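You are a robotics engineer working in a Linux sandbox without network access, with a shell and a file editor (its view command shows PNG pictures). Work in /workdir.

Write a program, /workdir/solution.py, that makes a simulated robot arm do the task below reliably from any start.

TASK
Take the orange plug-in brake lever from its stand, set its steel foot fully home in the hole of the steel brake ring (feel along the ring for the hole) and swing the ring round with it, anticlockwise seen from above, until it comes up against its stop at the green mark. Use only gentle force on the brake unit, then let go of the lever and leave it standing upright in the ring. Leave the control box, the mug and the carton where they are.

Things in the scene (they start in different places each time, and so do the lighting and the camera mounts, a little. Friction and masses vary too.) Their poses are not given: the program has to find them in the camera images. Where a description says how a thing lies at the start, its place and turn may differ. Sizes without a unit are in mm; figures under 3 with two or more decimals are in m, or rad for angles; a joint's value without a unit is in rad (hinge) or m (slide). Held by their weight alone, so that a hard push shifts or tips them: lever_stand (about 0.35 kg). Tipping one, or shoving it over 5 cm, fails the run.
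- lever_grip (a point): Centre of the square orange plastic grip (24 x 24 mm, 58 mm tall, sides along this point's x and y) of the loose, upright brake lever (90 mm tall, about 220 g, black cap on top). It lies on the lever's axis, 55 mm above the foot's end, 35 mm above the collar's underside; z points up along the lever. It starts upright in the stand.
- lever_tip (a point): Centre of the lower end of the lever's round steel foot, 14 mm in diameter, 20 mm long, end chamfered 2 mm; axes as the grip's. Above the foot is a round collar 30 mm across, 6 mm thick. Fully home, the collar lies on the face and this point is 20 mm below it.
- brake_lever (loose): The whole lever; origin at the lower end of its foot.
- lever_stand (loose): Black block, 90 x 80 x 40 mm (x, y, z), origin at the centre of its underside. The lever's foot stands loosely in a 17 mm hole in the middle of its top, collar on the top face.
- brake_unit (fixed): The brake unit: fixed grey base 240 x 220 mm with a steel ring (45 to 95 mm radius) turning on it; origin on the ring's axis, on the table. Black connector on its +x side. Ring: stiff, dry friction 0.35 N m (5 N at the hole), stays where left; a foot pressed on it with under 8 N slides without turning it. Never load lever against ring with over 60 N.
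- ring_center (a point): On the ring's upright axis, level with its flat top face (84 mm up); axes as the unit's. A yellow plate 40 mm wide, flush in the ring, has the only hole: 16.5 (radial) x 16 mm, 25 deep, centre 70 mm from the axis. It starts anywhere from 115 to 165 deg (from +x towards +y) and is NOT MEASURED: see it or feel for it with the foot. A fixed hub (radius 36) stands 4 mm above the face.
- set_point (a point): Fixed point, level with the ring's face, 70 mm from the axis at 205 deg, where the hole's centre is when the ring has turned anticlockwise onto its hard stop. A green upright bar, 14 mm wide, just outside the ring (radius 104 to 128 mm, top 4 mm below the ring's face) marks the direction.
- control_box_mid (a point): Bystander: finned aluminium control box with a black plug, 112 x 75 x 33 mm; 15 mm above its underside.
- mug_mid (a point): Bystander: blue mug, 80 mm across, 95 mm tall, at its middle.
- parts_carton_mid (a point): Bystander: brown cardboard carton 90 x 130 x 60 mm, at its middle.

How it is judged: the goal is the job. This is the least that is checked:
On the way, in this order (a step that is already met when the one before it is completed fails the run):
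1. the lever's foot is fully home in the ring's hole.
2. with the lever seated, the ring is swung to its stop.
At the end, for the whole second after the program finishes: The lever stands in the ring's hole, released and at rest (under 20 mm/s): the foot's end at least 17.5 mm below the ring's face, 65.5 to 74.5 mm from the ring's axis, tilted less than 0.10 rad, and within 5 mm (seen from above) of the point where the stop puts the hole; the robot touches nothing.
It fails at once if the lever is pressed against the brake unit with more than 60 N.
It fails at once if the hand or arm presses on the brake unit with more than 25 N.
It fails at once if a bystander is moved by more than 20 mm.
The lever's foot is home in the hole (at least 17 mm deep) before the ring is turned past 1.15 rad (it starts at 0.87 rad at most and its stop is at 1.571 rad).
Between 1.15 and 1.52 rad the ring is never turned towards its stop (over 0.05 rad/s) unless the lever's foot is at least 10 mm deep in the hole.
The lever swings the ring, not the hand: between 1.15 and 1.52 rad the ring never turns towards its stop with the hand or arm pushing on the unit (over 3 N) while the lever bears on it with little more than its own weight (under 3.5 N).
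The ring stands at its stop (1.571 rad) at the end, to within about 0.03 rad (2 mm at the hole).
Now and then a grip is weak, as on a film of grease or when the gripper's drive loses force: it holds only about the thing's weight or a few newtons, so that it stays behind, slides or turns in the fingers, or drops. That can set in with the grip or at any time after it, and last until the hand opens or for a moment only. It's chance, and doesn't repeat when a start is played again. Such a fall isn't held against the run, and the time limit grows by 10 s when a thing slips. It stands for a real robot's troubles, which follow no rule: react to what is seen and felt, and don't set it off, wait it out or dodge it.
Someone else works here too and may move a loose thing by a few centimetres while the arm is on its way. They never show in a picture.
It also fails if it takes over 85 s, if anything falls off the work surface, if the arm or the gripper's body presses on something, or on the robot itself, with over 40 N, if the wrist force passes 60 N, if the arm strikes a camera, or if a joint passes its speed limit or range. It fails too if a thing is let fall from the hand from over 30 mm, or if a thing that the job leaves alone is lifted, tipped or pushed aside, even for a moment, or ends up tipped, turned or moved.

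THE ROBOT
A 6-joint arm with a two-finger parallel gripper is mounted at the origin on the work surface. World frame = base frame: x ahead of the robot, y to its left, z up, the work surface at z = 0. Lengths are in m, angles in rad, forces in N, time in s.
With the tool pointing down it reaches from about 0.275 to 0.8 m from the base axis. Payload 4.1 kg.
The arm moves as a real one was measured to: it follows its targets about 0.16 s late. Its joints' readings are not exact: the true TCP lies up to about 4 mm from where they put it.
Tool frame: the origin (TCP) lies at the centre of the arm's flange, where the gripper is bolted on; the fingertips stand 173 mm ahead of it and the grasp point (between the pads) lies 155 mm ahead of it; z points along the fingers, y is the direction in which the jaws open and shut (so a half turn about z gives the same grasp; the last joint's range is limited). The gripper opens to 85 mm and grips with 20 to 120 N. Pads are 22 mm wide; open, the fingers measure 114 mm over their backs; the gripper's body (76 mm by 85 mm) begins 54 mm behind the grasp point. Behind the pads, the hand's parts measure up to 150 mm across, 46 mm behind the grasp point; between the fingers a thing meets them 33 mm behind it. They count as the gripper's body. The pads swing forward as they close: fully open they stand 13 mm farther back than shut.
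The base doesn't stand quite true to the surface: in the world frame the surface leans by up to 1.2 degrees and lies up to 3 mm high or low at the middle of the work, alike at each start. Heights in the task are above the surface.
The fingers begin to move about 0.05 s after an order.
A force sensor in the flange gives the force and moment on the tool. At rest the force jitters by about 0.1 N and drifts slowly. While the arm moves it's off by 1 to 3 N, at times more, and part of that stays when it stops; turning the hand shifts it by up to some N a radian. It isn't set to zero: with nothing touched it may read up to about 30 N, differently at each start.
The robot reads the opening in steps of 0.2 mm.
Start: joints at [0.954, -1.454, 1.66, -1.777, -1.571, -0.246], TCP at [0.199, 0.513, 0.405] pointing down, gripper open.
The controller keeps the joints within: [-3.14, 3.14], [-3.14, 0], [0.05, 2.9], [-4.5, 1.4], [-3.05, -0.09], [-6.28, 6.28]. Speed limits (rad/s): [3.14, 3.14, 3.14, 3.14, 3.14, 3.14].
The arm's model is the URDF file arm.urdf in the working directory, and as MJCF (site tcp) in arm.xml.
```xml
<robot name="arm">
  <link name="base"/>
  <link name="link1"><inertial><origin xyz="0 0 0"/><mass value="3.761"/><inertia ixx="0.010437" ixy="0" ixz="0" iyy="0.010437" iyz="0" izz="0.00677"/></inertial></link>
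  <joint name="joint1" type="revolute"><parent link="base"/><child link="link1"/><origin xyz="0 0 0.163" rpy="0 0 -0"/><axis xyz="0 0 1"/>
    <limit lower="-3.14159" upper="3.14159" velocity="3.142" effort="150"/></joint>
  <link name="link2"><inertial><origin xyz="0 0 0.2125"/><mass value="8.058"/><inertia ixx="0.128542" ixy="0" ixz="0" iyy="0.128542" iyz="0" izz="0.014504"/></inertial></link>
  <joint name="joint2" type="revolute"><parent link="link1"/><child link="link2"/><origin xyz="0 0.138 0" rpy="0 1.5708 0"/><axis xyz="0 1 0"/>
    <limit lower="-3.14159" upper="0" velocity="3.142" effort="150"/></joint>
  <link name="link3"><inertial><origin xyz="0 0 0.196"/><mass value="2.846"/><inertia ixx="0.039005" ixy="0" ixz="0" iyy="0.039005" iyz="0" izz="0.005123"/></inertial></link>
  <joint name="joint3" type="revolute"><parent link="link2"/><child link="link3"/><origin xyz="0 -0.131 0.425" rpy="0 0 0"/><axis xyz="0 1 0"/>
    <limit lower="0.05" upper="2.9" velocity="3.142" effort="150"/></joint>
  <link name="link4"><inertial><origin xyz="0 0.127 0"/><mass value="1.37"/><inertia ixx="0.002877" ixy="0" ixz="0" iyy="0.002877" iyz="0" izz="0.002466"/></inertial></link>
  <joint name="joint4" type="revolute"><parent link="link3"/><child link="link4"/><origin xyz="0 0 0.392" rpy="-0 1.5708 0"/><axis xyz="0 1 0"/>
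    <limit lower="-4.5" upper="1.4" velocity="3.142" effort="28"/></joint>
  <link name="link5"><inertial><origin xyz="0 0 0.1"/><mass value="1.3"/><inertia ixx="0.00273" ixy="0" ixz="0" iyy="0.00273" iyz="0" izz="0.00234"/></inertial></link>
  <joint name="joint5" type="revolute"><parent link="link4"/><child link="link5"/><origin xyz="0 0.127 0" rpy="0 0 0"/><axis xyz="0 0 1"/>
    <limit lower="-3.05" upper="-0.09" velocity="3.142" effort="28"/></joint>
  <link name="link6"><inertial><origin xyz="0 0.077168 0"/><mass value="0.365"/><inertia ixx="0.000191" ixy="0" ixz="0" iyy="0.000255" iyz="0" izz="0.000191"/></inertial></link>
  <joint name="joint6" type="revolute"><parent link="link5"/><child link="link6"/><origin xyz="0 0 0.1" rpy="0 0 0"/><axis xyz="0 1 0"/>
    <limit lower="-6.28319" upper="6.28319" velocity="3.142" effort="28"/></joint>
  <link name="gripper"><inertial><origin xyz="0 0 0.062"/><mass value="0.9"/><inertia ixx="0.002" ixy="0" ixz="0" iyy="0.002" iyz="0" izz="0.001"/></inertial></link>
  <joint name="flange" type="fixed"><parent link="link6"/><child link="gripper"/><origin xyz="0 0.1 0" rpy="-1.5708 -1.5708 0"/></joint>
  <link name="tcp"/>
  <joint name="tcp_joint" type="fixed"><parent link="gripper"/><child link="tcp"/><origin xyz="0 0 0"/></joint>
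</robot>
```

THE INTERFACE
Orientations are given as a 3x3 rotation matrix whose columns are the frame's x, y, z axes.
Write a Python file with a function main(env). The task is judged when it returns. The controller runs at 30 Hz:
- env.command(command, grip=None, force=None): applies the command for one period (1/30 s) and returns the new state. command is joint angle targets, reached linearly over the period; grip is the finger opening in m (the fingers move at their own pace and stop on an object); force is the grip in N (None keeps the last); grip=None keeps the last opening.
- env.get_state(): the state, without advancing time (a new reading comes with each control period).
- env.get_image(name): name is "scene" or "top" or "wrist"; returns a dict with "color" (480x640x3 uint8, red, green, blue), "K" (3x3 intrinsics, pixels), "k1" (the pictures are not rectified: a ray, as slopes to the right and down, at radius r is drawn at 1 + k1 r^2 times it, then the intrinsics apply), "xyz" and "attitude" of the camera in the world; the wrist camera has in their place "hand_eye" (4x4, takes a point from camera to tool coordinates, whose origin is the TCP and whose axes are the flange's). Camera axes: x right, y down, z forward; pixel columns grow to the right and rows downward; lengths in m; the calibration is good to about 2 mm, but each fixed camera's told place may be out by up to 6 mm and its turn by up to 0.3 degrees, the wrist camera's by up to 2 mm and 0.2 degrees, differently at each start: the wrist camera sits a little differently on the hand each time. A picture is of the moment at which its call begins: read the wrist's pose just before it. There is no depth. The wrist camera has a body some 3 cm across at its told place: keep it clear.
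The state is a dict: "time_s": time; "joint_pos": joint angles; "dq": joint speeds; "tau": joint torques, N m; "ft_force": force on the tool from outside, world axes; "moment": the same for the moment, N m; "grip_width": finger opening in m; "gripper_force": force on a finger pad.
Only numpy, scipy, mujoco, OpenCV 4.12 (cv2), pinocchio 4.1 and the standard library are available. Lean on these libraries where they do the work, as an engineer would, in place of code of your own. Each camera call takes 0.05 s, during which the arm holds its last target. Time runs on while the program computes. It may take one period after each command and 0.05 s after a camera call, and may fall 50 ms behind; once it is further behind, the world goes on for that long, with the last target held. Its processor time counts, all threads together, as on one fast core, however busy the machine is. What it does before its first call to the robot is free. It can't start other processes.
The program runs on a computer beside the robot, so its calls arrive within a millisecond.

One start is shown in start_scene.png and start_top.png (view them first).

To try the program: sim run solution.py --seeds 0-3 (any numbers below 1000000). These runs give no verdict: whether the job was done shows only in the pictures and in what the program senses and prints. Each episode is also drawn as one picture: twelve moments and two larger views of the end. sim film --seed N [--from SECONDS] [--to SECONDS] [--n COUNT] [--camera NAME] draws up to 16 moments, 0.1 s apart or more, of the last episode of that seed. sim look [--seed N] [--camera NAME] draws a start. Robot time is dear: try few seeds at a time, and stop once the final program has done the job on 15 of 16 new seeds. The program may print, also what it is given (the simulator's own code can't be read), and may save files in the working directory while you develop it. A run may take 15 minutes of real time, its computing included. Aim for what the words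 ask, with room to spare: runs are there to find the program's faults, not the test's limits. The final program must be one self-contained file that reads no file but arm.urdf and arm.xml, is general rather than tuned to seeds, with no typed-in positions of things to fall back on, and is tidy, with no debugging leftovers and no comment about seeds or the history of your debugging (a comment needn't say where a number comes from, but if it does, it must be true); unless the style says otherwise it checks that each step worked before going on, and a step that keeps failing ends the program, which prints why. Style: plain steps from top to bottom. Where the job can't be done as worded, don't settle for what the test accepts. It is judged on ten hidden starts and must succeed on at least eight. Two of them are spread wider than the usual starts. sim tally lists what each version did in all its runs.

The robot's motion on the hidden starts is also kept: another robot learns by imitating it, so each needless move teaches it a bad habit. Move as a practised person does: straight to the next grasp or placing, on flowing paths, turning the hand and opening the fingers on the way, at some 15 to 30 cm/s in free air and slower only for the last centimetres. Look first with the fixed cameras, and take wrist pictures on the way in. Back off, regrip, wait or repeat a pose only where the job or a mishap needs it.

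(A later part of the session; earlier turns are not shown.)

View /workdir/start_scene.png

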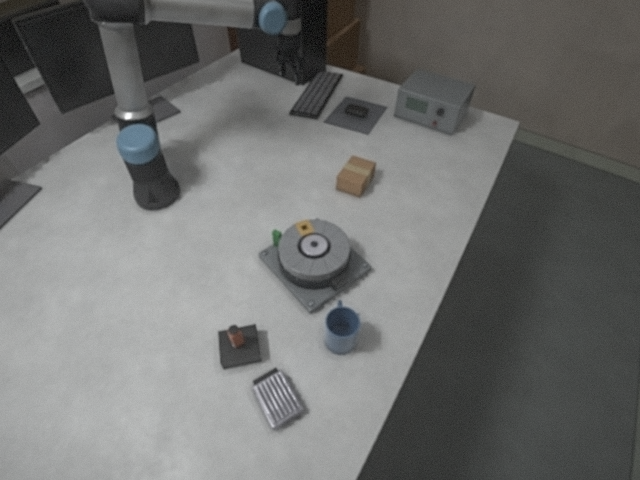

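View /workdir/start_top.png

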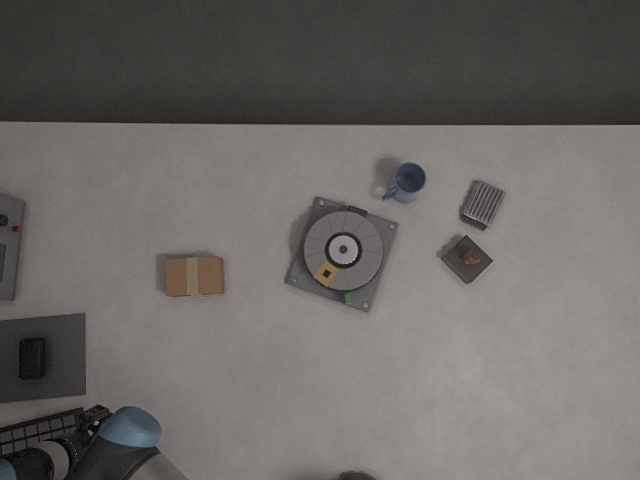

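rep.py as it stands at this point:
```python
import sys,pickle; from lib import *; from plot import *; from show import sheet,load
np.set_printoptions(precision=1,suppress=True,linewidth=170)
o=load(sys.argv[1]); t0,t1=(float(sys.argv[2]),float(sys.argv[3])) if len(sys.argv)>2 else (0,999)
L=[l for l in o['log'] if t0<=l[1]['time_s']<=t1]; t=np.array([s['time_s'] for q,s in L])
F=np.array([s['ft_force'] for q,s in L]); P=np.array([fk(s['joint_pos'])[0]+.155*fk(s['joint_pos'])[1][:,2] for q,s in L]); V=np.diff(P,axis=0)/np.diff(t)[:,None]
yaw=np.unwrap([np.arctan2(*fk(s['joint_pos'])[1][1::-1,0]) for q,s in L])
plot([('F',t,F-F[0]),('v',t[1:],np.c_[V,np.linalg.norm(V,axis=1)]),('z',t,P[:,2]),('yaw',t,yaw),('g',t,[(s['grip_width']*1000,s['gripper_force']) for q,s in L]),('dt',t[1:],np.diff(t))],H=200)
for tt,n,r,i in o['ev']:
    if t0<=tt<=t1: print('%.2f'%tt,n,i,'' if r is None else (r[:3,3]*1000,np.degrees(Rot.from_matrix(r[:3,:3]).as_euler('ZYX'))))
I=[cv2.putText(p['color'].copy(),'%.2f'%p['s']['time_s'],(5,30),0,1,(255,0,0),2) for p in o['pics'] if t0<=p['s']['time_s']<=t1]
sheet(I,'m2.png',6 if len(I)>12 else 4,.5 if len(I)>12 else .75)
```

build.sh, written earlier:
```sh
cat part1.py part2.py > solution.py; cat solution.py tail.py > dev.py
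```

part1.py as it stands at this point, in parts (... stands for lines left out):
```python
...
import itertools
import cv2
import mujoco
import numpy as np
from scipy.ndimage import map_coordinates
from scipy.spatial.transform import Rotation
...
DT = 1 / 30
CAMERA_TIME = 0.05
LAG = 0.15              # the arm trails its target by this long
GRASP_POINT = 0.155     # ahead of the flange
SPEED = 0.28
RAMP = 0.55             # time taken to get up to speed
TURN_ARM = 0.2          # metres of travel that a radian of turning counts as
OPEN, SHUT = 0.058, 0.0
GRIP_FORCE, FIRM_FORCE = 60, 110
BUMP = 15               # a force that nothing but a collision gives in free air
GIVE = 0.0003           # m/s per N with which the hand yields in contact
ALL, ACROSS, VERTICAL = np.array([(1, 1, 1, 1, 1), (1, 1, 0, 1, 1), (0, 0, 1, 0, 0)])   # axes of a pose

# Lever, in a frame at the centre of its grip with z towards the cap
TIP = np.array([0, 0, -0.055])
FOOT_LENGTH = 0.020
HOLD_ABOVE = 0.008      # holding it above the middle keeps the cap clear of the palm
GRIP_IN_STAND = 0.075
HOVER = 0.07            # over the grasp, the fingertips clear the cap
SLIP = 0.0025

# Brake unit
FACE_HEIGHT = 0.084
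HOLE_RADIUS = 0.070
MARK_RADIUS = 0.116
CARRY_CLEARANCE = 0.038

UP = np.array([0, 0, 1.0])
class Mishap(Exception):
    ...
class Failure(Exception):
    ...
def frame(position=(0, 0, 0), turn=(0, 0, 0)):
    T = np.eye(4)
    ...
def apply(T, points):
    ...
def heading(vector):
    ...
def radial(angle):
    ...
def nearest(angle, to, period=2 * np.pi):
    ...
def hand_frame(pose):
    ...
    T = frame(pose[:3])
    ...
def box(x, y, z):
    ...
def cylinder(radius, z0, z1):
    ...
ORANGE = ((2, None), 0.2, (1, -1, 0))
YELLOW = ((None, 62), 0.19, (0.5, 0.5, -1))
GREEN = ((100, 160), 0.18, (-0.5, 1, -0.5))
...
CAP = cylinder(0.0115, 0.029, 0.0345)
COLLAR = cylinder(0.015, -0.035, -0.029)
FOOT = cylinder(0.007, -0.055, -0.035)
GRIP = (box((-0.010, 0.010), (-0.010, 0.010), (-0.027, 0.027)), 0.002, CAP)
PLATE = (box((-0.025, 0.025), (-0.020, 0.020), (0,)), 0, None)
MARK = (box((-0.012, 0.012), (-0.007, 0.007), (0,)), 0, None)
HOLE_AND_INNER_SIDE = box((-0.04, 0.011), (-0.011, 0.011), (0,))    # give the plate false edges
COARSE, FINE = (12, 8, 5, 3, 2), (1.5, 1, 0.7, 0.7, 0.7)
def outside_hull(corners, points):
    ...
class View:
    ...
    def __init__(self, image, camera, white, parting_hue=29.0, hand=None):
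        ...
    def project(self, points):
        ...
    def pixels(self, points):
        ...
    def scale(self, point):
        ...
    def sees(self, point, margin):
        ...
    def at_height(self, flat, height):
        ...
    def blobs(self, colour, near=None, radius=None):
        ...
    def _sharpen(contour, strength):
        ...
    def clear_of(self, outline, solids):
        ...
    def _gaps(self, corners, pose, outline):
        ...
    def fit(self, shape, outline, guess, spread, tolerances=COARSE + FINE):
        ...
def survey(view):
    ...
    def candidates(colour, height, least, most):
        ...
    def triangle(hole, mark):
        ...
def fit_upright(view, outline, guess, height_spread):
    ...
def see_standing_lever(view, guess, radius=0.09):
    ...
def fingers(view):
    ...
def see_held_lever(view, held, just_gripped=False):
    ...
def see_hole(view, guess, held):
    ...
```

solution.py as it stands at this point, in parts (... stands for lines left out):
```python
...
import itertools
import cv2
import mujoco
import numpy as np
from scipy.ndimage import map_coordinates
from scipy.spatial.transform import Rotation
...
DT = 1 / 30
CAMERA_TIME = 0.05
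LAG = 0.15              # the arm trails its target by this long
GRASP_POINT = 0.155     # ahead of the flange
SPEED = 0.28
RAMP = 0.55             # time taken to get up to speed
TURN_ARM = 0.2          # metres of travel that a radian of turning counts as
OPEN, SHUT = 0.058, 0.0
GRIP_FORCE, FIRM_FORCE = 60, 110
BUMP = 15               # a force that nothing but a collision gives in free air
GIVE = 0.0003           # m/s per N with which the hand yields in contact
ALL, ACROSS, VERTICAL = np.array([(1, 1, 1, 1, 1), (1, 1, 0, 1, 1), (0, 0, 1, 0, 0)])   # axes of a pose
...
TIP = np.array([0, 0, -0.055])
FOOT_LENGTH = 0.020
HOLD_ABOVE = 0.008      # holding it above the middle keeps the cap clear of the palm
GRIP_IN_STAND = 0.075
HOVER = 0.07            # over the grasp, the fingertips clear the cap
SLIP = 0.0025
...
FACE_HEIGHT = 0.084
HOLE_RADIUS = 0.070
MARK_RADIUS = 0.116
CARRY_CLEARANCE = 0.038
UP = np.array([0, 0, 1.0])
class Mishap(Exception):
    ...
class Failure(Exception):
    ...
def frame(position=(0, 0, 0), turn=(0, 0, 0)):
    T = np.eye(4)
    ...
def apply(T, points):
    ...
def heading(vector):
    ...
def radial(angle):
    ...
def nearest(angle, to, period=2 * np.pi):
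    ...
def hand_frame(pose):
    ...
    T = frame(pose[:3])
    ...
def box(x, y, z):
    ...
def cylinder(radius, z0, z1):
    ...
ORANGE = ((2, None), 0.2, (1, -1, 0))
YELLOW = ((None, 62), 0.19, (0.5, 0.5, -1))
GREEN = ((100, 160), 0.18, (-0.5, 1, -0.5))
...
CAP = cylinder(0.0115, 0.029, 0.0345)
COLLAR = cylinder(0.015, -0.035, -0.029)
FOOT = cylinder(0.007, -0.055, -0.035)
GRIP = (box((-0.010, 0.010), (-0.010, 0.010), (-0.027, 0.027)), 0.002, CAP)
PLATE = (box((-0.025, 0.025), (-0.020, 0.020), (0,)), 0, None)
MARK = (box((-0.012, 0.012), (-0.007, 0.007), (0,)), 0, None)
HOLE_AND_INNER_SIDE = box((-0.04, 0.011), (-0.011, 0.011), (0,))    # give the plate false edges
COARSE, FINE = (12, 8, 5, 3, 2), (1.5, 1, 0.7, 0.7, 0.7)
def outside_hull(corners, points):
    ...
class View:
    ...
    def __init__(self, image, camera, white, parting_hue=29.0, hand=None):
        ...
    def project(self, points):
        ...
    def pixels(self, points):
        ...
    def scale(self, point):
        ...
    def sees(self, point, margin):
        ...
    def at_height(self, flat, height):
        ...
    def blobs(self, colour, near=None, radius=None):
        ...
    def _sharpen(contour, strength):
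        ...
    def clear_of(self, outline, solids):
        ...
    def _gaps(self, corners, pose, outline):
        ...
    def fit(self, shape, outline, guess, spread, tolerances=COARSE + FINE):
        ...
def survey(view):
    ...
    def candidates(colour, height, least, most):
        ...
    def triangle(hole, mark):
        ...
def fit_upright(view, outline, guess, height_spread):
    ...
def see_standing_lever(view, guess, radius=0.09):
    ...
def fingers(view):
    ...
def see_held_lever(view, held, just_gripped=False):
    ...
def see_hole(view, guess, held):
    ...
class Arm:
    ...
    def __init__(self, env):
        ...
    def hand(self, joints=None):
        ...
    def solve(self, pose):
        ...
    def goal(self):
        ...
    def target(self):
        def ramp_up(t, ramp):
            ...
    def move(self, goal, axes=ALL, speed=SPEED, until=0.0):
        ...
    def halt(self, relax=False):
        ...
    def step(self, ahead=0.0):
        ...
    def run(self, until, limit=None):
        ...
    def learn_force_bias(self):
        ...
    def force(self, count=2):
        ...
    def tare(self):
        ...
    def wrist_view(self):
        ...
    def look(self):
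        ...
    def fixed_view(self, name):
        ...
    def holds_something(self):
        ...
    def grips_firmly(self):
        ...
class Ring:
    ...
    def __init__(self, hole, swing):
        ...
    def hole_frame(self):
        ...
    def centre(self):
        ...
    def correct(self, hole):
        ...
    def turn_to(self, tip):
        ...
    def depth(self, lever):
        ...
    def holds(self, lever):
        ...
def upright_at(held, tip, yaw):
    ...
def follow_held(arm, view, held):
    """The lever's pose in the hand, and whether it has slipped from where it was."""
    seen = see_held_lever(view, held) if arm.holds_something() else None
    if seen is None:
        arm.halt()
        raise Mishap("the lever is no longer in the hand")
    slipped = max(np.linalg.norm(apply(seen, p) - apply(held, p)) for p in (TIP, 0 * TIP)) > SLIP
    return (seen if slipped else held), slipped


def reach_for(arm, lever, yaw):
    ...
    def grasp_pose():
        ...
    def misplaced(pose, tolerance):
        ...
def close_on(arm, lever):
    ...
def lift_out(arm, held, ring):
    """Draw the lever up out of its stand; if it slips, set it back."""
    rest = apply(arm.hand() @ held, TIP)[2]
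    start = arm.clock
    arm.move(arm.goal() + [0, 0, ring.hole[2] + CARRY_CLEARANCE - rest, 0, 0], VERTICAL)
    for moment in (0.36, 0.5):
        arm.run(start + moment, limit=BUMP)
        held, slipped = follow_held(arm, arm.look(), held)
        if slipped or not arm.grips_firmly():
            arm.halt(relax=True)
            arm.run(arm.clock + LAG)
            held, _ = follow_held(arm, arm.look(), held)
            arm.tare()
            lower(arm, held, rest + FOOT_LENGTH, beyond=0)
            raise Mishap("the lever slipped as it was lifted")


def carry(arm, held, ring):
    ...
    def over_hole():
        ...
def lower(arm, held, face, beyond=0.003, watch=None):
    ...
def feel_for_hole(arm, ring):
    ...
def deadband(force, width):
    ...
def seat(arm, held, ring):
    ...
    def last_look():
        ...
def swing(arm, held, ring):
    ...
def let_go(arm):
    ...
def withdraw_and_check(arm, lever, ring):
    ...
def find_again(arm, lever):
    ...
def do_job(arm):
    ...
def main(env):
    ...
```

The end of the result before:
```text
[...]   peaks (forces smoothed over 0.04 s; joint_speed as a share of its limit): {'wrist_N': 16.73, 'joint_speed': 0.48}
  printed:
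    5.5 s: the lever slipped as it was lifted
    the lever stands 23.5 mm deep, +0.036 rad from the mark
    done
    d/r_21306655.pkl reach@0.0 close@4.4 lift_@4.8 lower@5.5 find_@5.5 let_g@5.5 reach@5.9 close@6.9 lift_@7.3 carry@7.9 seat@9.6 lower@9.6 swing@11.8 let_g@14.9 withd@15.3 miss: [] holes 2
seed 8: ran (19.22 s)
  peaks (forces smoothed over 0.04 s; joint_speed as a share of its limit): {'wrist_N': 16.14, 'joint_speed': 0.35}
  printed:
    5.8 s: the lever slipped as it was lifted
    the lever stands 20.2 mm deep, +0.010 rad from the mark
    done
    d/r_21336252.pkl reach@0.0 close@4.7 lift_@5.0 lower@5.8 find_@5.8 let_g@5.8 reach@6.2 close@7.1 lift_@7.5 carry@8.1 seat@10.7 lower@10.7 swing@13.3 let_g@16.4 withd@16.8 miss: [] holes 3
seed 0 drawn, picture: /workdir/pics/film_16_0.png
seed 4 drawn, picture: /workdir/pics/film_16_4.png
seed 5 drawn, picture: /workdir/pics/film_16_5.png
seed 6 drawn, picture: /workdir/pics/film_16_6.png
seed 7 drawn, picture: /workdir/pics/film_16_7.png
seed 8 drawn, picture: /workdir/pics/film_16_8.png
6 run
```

```bash
cd /workdir; python3 rep.py d/r_21219323.pkl 4.7 10.5; cp m.png a1.png; cp m2.png a2.png; python3 rep.py d/r_21306655.pkl 4.2 18; cp m.png b1.png; cp m2.png b2.png; python3 rep.py d/r_21336252.pkl 4.5 9
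```

View /workdir/a2.png

View /workdir/b1.png

View /workdir/b2.png

View /workdir/m.png

```text
4.75 see_standing_lever 7 (array([ 476.7, -230.4,   71.4]), array([-17.4,   0. ,   0. ]))
4.75 close_on None 
5.13 see_held_lever 8 (array([-0.3,  0.3,  7.4]), array([  0. ,  -0.2, 180. ]))
5.13 lift_out None 
5.58 see_held_lever 9 (array([-0.6,  0.3,  8.1]), array([  0. ,  -0.1, 180. ]))
5.73 see_held_lever 10 (array([-0.7,  0.3,  8.3]), array([  0.,  -0., 180.]))
5.73 carry None 
6.08 see_held_lever 11 (array([-0.6,  0.3,  8. ]), array([  0. ,   0.1, 180. ]))
6.08 see_hole 11 
6.43 see_held_lever 12 (array([0.5, 0.3, 6. ]), array([  0. ,  -0.4, 180. ]))
6.43 see_hole 12 
6.78 see_held_lever 13 (array([0.9, 0.3, 5.1]), array([  0. ,  -0.6, 180. ]))
6.78 see_hole 13 
7.13 see_held_lever 14 (array([0.9, 0.3, 5.2]), array([  0. ,  -0.6, 180. ]))
7.13 see_hole 14 
7.48 see_held_lever 15 (array([0.8, 0.3, 5.4]), array([  0. ,  -0.2, 180. ]))
7.48 see_hole 15 (array([668.8, 167. ,  88.9]), array([122.5,   0. ,   0. ]))
7.77 see_held_lever 16 (array([0.6, 0.3, 6. ]), array([  0.,  -0., 180.]))
7.77 see_hole 16 (array([668.1, 167.5,  87.9]), array([122.5,   0. ,   0. ]))
7.77 seat None 
7.77 lower None 
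8.02 see_held_lever 17 (array([0.7, 0.3, 5.8]), array([  0.,  -0., 180.]))
8.02 see_hole 17 (array([667.9, 167.6,  87.7]), array([122.6,   0. ,   0. ]))
10.17 see_held_lever 18 (array([0.8, 0.3, 5.4]), array([  0. ,  -0.4, 180. ]))
10.17 swing None 
4.43 see_standing_lever 6 (array([ 510.7, -186.1,   76. ]), array([-12.5,   0. ,   0. ]))
4.43 close_on None 
4.82 see_held_lever 7 (array([ 0.1, -0.4,  7.1]), array([  0.,  -0., 180.]))
4.82 lift_out None 
5.27 see_held_lever 8 (array([ 0.1, -0.4, 21.6]), array([  0. ,   0.1, 180. ]))
5.52 see_held_lever 9 (array([-0.3, -0.4, 28.3]), array([  0. ,   0.1, 180. ]))
5.52 lower None 
5.52 find_again None 
5.52 let_go None 
5.93 see_standing_lever 10 (array([ 510.2, -186.1,   75.6]), array([-14.8,   0. ,   0. ]))
5.93 reach_for None 
6.25 see_standing_lever 11 (array([ 510.3, -186.2,   75.7]), array([-14.7,   0. ,   0. ]))
6.57 see_standing_lever 12 (array([ 510.2, -186.1,   75.5]), array([-14.4,   0. ,   0. ]))
6.88 see_standing_lever 13 (array([ 510.4, -186.1,   76. ]), array([-14.3,   0. ,   0. ]))
6.88 close_on None 
7.27 see_held_lever 14 (array([-0.3, -0.4,  8.6]), array([  0.,  -0., 180.]))
7.27 lift_out None 
7.72 see_held_lever 15 (array([-0.3, -0.4,  8.7]), array([  0.,   0., 180.]))
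7.87 see_held_lever 16 (array([-0.2, -0.4,  8.6]), array([  0.,  -0., 180.]))
7.87 carry None 
8.22 see_held_lever 17 (array([-0.2, -0.4,  8.7]), array([  0. ,   0.1, 180. ]))
8.22 see_hole 17 
8.57 see_held_lever 18 (array([-0.3, -0.4,  8.8]), array([  0. ,   0.1, 180. ]))
8.57 see_hole 18 
8.92 see_held_lever 19 (array([-0.5, -0.4,  9.2]), array([  0. ,   0.1, 180. ]))
8.92 see_hole 19 
9.27 see_held_lever 20 (array([-0.6, -0.4,  9.5]), array([  0.,  -0., 180.]))
9.27 see_hole 20 
9.55 see_held_lever 21 (array([-0.2, -0.4,  8.9]), array([  0. ,  -0.2, 180. ]))
9.55 see_hole 21 (array([492.8, 165.6,  87.5]), array([105.1,   0. ,   0. ]))
9.55 seat None 
9.55 lower None 
9.80 see_held_lever 22 (array([ 0. , -0.4,  8.4]), array([  0. ,  -0.2, 180. ]))
9.80 see_hole 22 (array([492.9, 164.7,  90.1]), array([105.2,   0. ,   0. ]))
11.75 see_held_lever 23 (array([-0. , -0.4,  8.2]), array([  0. ,  -0.4, 180. ]))
11.75 swing None 
12.37 see_held_lever 24 (array([-0.3, -0.4,  8.7]), array([  0. ,  -0.3, 180. ]))
12.98 see_held_lever 25 (array([-0.3, -0.4,  8.6]), array([  0. ,  -0.2, 180. ]))
13.60 see_held_lever 26 (array([-0.1, -0.4,  8.1]), array([  0. ,  -0.2, 180. ]))
14.95 let_go None 
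15.28 withdraw_and_check None 
15.98 see_standing_lever 27 (array([442.3,  78.2, 121.7]), array([-157.1,    0. ,    0. ]))
4.67 see_standing_lever 6 (array([ 507.9, -320.3,   72.3]), array([-47.3,   0. ,   0. ]))
4.67 close_on None 
5.05 see_held_lever 7 (array([ 0.3, -0.2,  5.5]), array([  0. ,  -0.4, 180. ]))
5.05 lift_out None 
5.50 see_held_lever 8 (array([ 0.4, -0.2, 19.1]), array([  0. ,  -0.4, 180. ]))
5.75 see_held_lever 9 (array([-0.1, -0.2, 26.8]), array([  0. ,  -0.4, 180. ]))
5.75 lower None 
5.75 find_again None 
5.75 let_go None 
6.17 see_standing_lever 10 (array([ 507.2, -320.1,   71.3]), array([-47.7,   0. ,   0. ]))
6.17 reach_for None 
6.48 see_standing_lever 11 (array([ 507.1, -320.2,   71.3]), array([-47.,   0.,   0.]))
6.80 see_standing_lever 12 (array([ 507.3, -320.4,   71.7]), array([-46.,   0.,   0.]))
7.12 see_standing_lever 13 (array([ 507.4, -320.3,   72.2]), array([-48.5,   0. ,   0. ]))
7.12 close_on None 
7.50 see_held_lever 14 (array([ 0.5, -0.1,  6.5]), array([  0. ,  -0.5, 180. ]))
7.50 lift_out None 
7.95 see_held_lever 15 (array([ 0.6, -0.1,  6.5]), array([  0. ,  -0.4, 180. ]))
8.10 see_held_lever 16 (array([ 0.7, -0.1,  6.3]), array([  0. ,  -0.4, 180. ]))
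8.10 carry None 
8.45 see_held_lever 17 (array([ 0.8, -0.1,  6.1]), array([  0. ,  -0.5, 180. ]))
8.45 see_hole 17 
8.80 see_held_lever 18 (array([ 0.7, -0.1,  6.2]), array([  0. ,  -0.4, 180. ]))
8.80 see_hole 18
```

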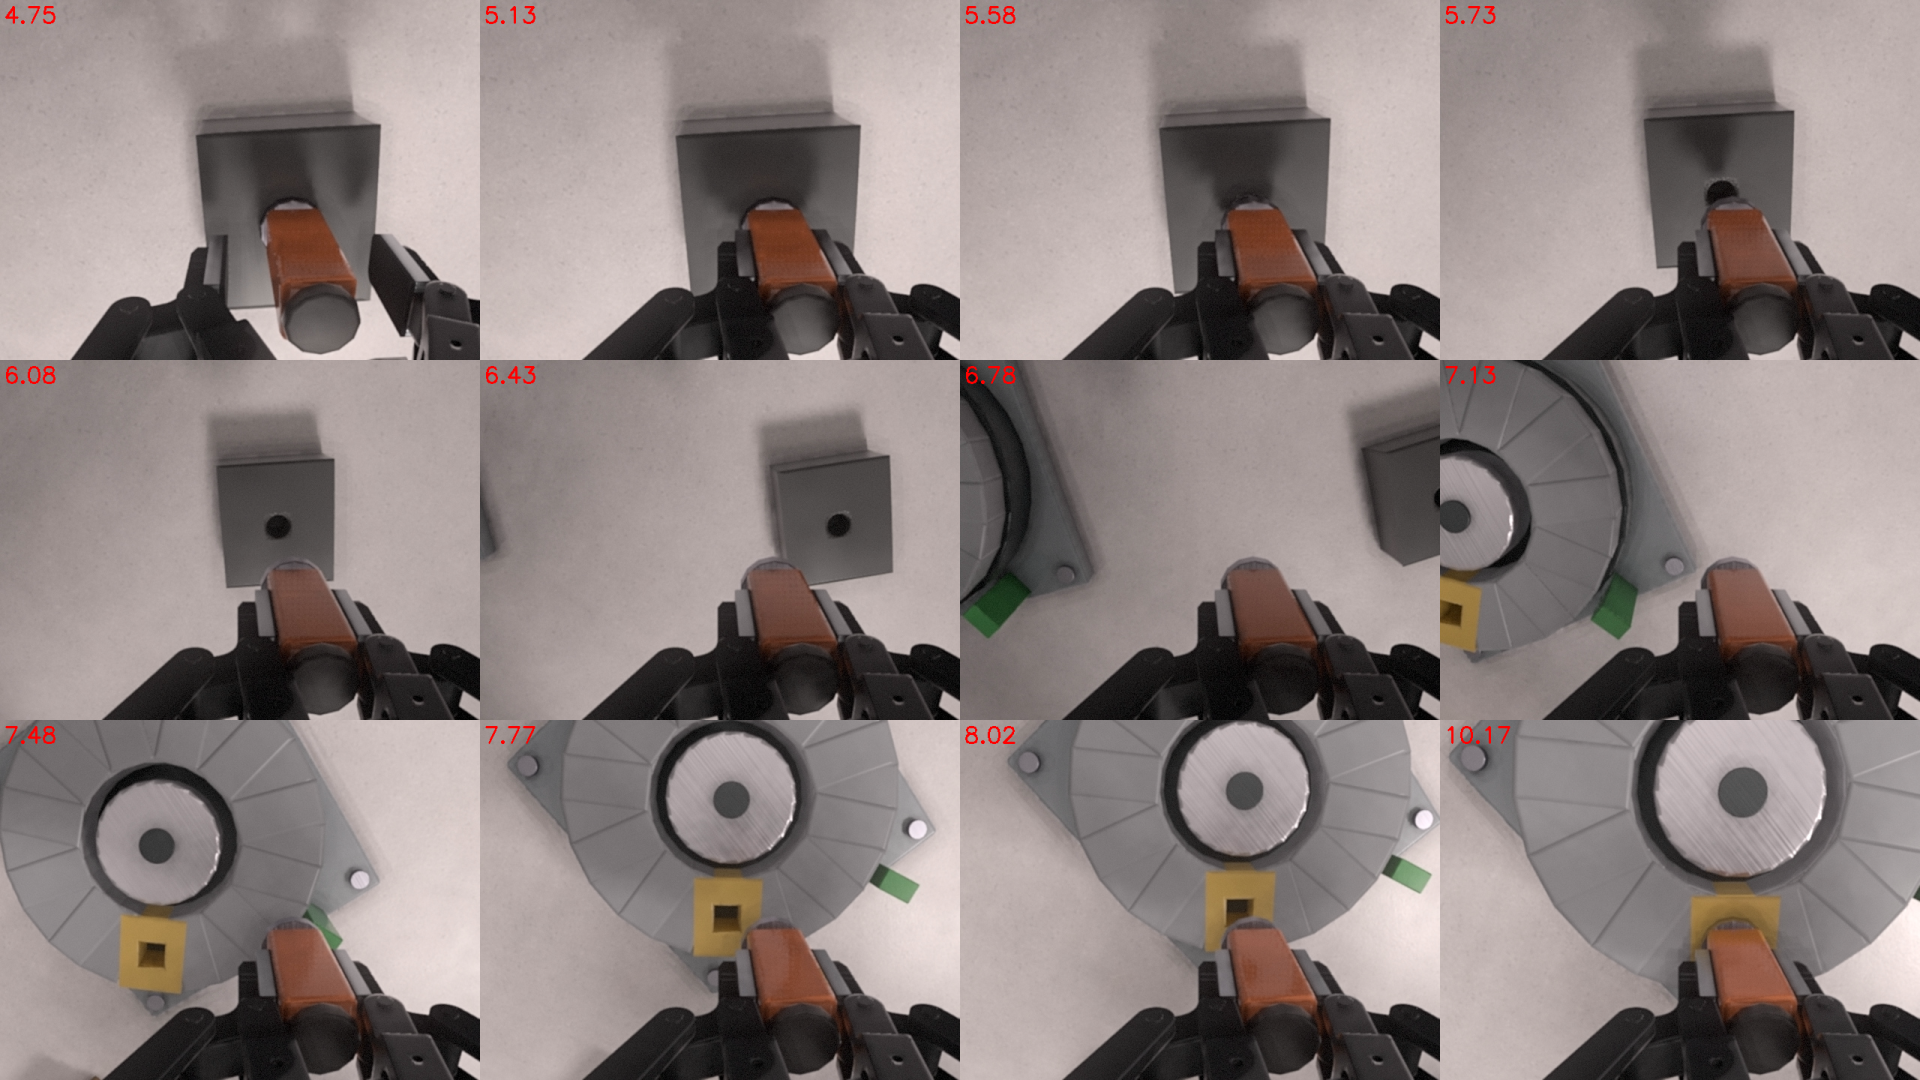

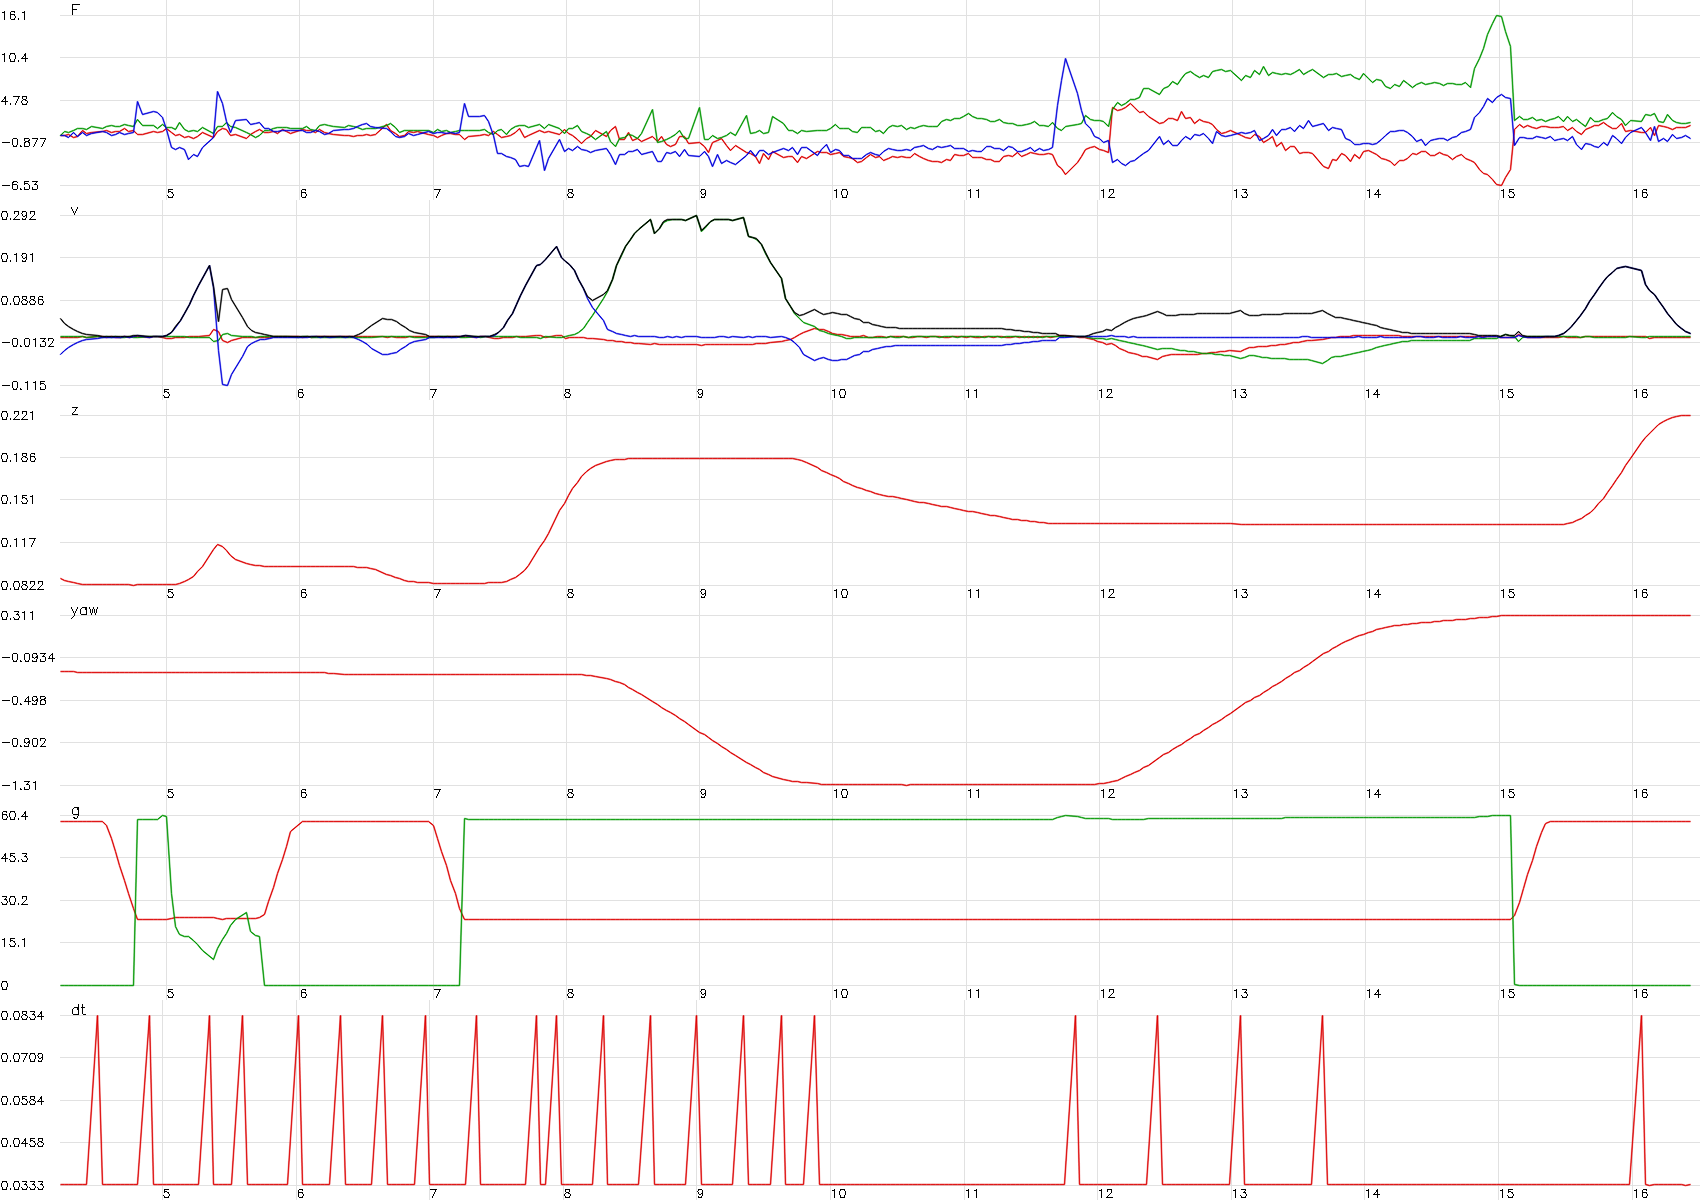

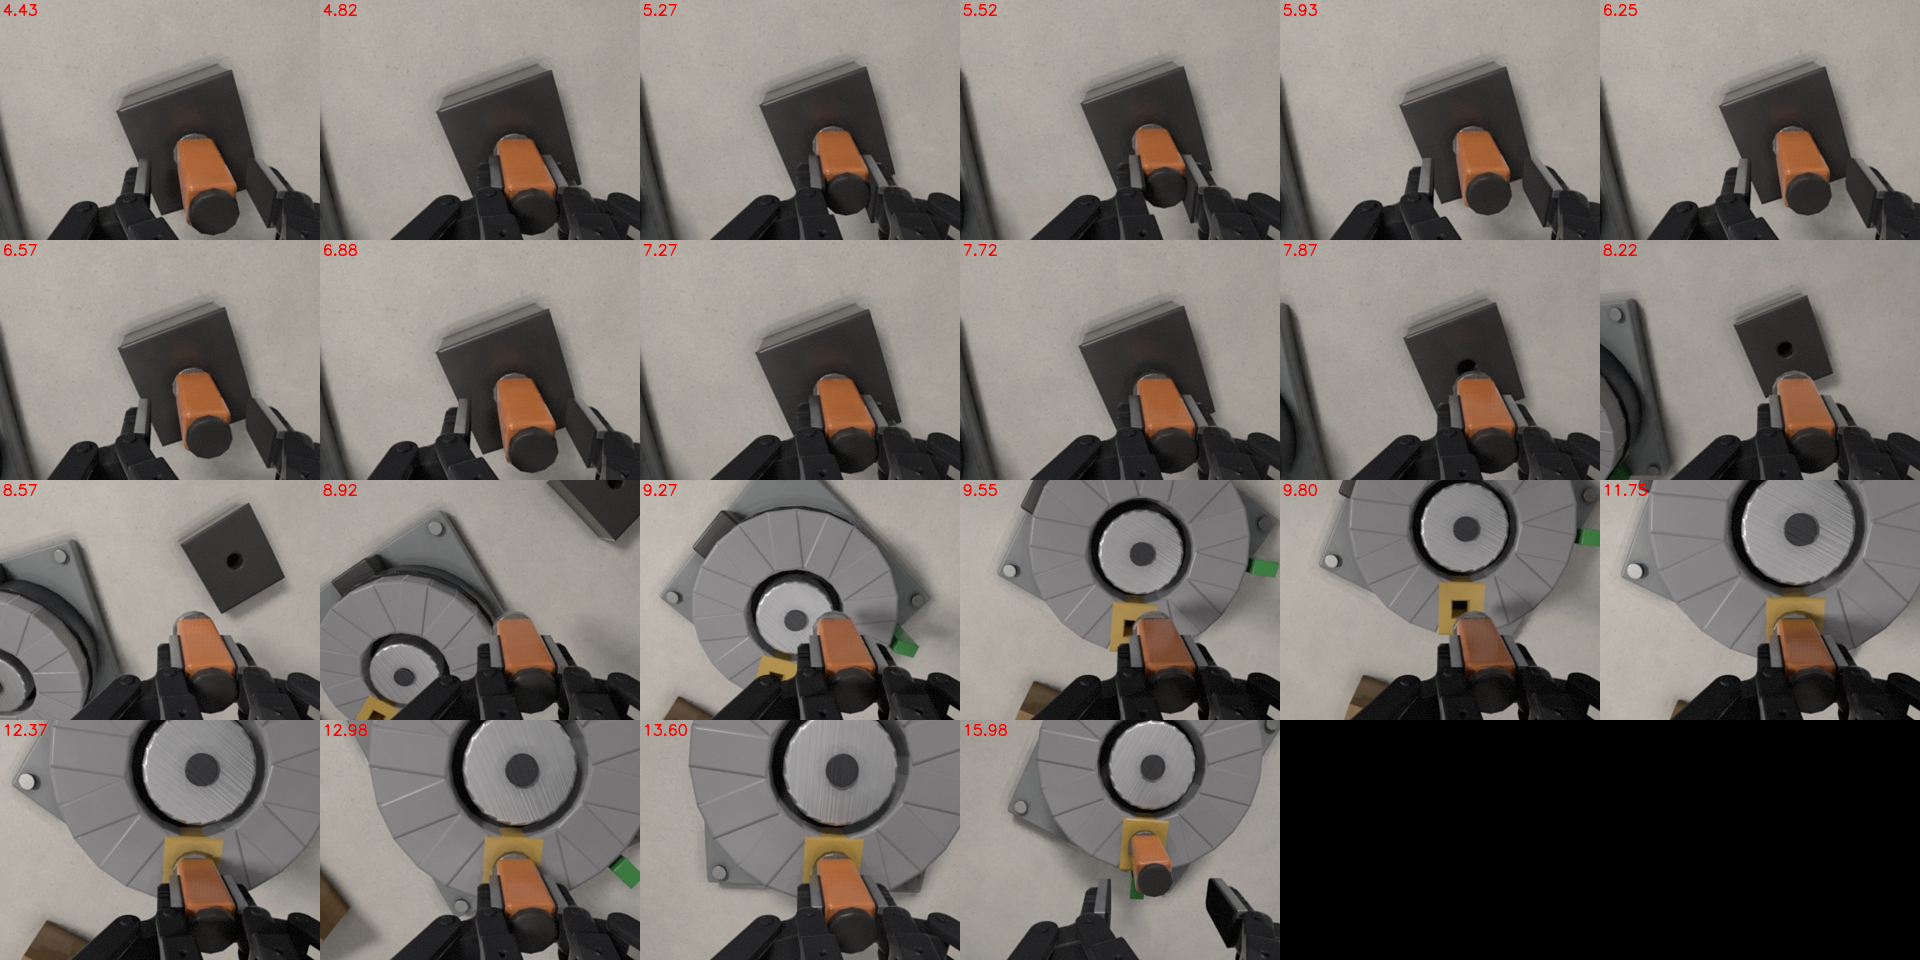

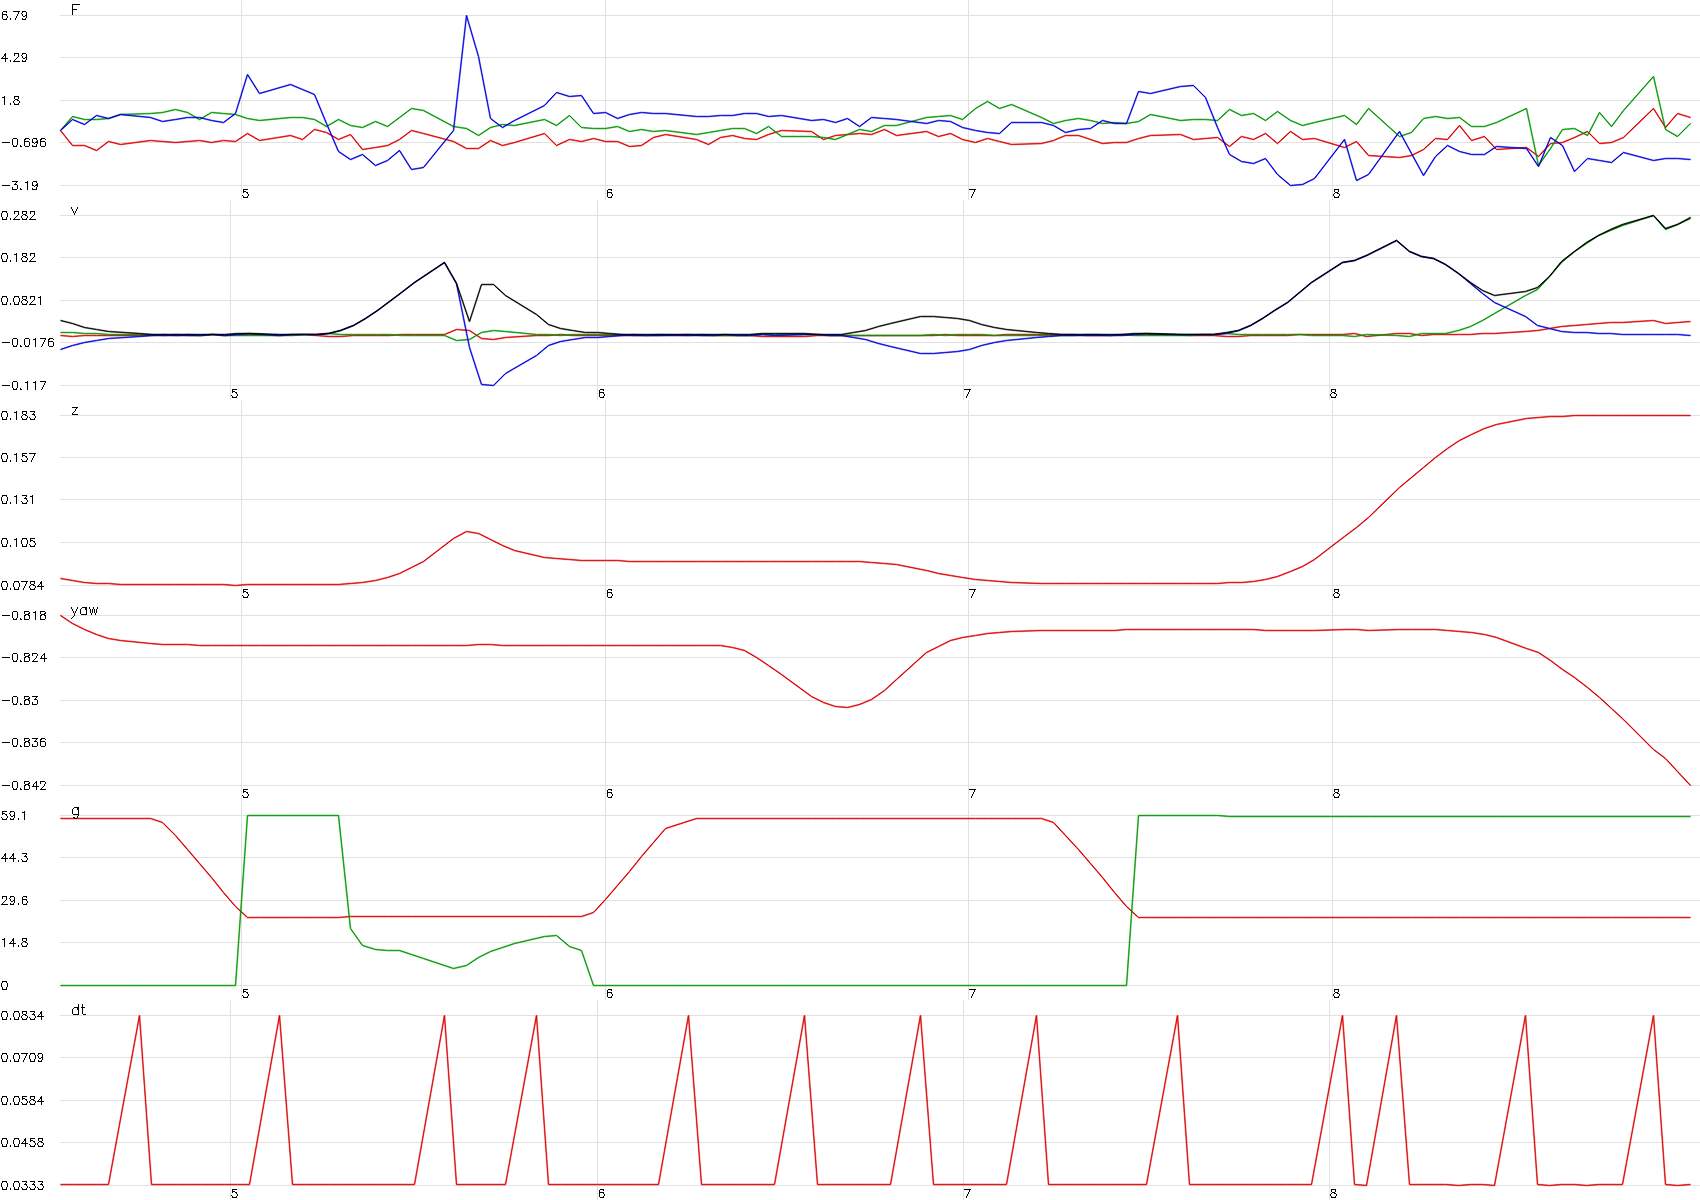

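```bash
cd /workdir; cat > ed.py <<'E'
def sub(s,a,b):
    assert s.count(a)==1,(s.count(a),a); return s.replace(a,b)
def between(s,a,b,new):
    i=s.index(a); j=s.index(b,i); return s[:i]+new+s[j:]
E
python3 - <<'E'
from ed import *
s=open('part1.py').read()
s=sub(s,"SLIP = 0.0025\n","SLIP = 3.5              # pixels by which the held lever must shift to count as slipped\n")
open('part1.py','w').write(s)
s=open('part2.py').read()
s=sub(s,"""    slipped = max(np.linalg.norm(apply(seen, p) - apply(held, p)) for p in (TIP, 0 * TIP)) > SLIP
""","""    before, now = (view.project(apply(view.hand @ pose, GRIP[0])) for pose in (held, seen))
    slipped = np.abs(now - before).max() > SLIP
""")
s=sub(s,"""        arm.run(start + moment, limit=BUMP)
        held, slipped = follow_held(arm, arm.look(), held)
        if slipped or not arm.grips_firmly():
            arm.halt(relax=True)
            arm.run(arm.clock + LAG)
""","""        while arm.clock < start + moment and arm.grips_firmly():
            arm.run(arm.clock + DT / 2, limit=BUMP)
        if not arm.grips_firmly() or follow_held(arm, arm.look(), held)[1]:
            arm.halt()
            arm.run(arm.clock + LAG)
""")
open('part2.py','w').write(s)
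E
sh build.sh; sim run dev.py --seeds 9-20 | grep -v drawn
```

```text
seed 9: ran (15.33 s)
  peaks (forces smoothed over 0.04 s; joint_speed as a share of its limit): {'wrist_N': 15.37, 'joint_speed': 0.34}
  printed:
    the lever stands 19.9 mm deep, +0.026 rad from the mark
    done
    d/r_21468945.pkl reach@0.0 close@5.2 lift_@5.5 carry@6.1 seat@7.9 lower@7.9 swing@10.2 let_g@12.6 withd@12.9 miss: [('stan', 2.9)] holes 2
seed 10: ran (16.02 s)
  peaks (forces smoothed over 0.04 s; joint_speed as a share of its limit): {'wrist_N': 14.75, 'joint_speed': 0.35}
  printed:
    the lever stands 20.2 mm deep, +0.020 rad from the mark
    done
    d/r_21447479.pkl reach@0.0 close@4.9 lift_@5.3 carry@5.9 seat@8.0 lower@8.0 swing@10.5 let_g@13.2 withd@13.6 miss: [] holes 3
seed 11: ran (15.85 s)
  peaks (forces smoothed over 0.04 s; joint_speed as a share of its limit): {'wrist_N': 13.52, 'joint_speed': 0.35}
  printed:
    the lever stands 18.5 mm deep, +0.049 rad from the mark
    done
    d/r_21472151.pkl reach@0.0 close@4.4 lift_@4.8 carry@5.3 seat@7.3 lower@7.3 swing@9.8 let_g@13.1 withd@13.4 miss: [] holes 4
seed 12: ran (15.43 s)
  peaks (forces smoothed over 0.04 s; joint_speed as a share of its limit): {'wrist_N': 13.02, 'joint_speed': 0.5}
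  printed:
    the lever stands 21.6 mm deep, +0.027 rad from the mark
    done
    d/r_21443614.pkl reach@0.0 close@4.5 lift_@4.9 carry@5.5 seat@7.2 lower@7.2 swing@9.6 let_g@12.7 withd@13.0 miss: [] holes 3
seed 13: ran (14.45 s)
  peaks (forces smoothed over 0.04 s; joint_speed as a share of its limit): {'wrist_N': 14.49, 'joint_speed': 0.42}
  printed:
    the lever stands 20.7 mm deep, +0.027 rad from the mark
    done
    d/r_21504927.pkl reach@0.0 close@4.3 lift_@4.7 carry@5.3 seat@6.8 lower@6.8 swing@9.2 let_g@11.7 withd@12.0 miss: [('stan', 2.7)] holes 4
seed 14: ran (14.77 s)
  peaks (forces smoothed over 0.04 s; joint_speed as a share of its limit): {'wrist_N': 14.72, 'joint_speed': 0.34}
  printed:
    the lever stands 20.2 mm deep, +0.028 rad from the mark
    done
    d/r_21508098.pkl reach@0.0 close@4.4 lift_@4.8 carry@5.4 seat@7.2 lower@7.2 swing@9.5 let_g@12.0 withd@12.3 miss: [] holes 3
seed 15: ran (14.7 s)
  peaks (forces smoothed over 0.04 s; joint_speed as a share of its limit): {'wrist_N': 16.09, 'joint_speed': 0.41}
  printed:
    the lever stands 18.9 mm deep, +0.022 rad from the mark
    done
    d/r_21554518.pkl reach@0.0 close@4.4 lift_@4.8 carry@5.3 seat@7.1 lower@7.1 swing@9.6 let_g@11.9 withd@12.2 miss: [] holes 3
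seed 16: ran (15.58 s)
  peaks (forces smoothed over 0.04 s; joint_speed as a share of its limit): {'wrist_N': 17.54, 'joint_speed': 0.35}
  printed:
    the lever stands 22.3 mm deep, +0.040 rad from the mark
    done
    d/r_21539487.pkl reach@0.0 close@4.4 lift_@4.8 carry@5.4 seat@7.0 lower@7.0 swing@9.5 let_g@12.8 withd@13.1 miss: [] holes 4
seed 17: ran (13.88 s)
  peaks (forces smoothed over 0.04 s; joint_speed as a share of its limit): {'wrist_N': 14.23, 'joint_speed': 0.55}
  printed:
    the lever stands 20.6 mm deep, +0.015 rad from the mark
    done
    d/r_21567784.pkl reach@0.0 close@4.2 lift_@4.6 carry@5.2 seat@6.6 lower@6.6 swing@9.0 let_g@11.1 withd@11.4 miss: [] holes 3
seed 18: ran (15.92 s)
  peaks (forces smoothed over 0.04 s; joint_speed as a share of its limit): {'wrist_N': 13.39, 'joint_speed': 0.43}
  printed:
    the lever stands 19.0 mm deep, +0.039 rad from the mark
    done
    d/r_21599890.pkl reach@0.0 close@5.3 lift_@5.7 carry@6.2 seat@8.5 lower@8.5 swing@10.8 let_g@13.1 withd@13.5 miss: [] holes 4
seed 19: ran (15.4 s)
  peaks (forces smoothed over 0.04 s; joint_speed as a share of its limit): {'wrist_N': 14.83, 'joint_speed': 0.35}
  printed:
    the lever stands 18.4 mm deep, +0.033 rad from the mark
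    done
    d/r_21625609.pkl reach@0.0 close@4.8 lift_@5.1 carry@5.7 seat@8.1 lower@8.1 swing@10.2 let_g@12.6 withd@12.9 miss: [] holes 3
seed 20: ran (20.73 s)
  peaks (forces smoothed over 0.04 s; joint_speed as a share of its limit): {'wrist_N': 16.63, 'joint_speed': 0.34}
  printed:
    8.5 s: the lever slipped as it was lifted
    the lever stands 21.4 mm deep, +0.035 rad from the mark
    done
    d/r_21640823.pkl reach@0.0 close@5.0 lift_@5.4 lower@6.2 find_@8.5 let_g@8.5 reach@8.9 close@9.8 lift_@10.1 carry@10.7 seat@12.8 lower@12.8 swing@15.4 let_g@17.9 withd@18.3 miss: [] holes 3
12 run
```

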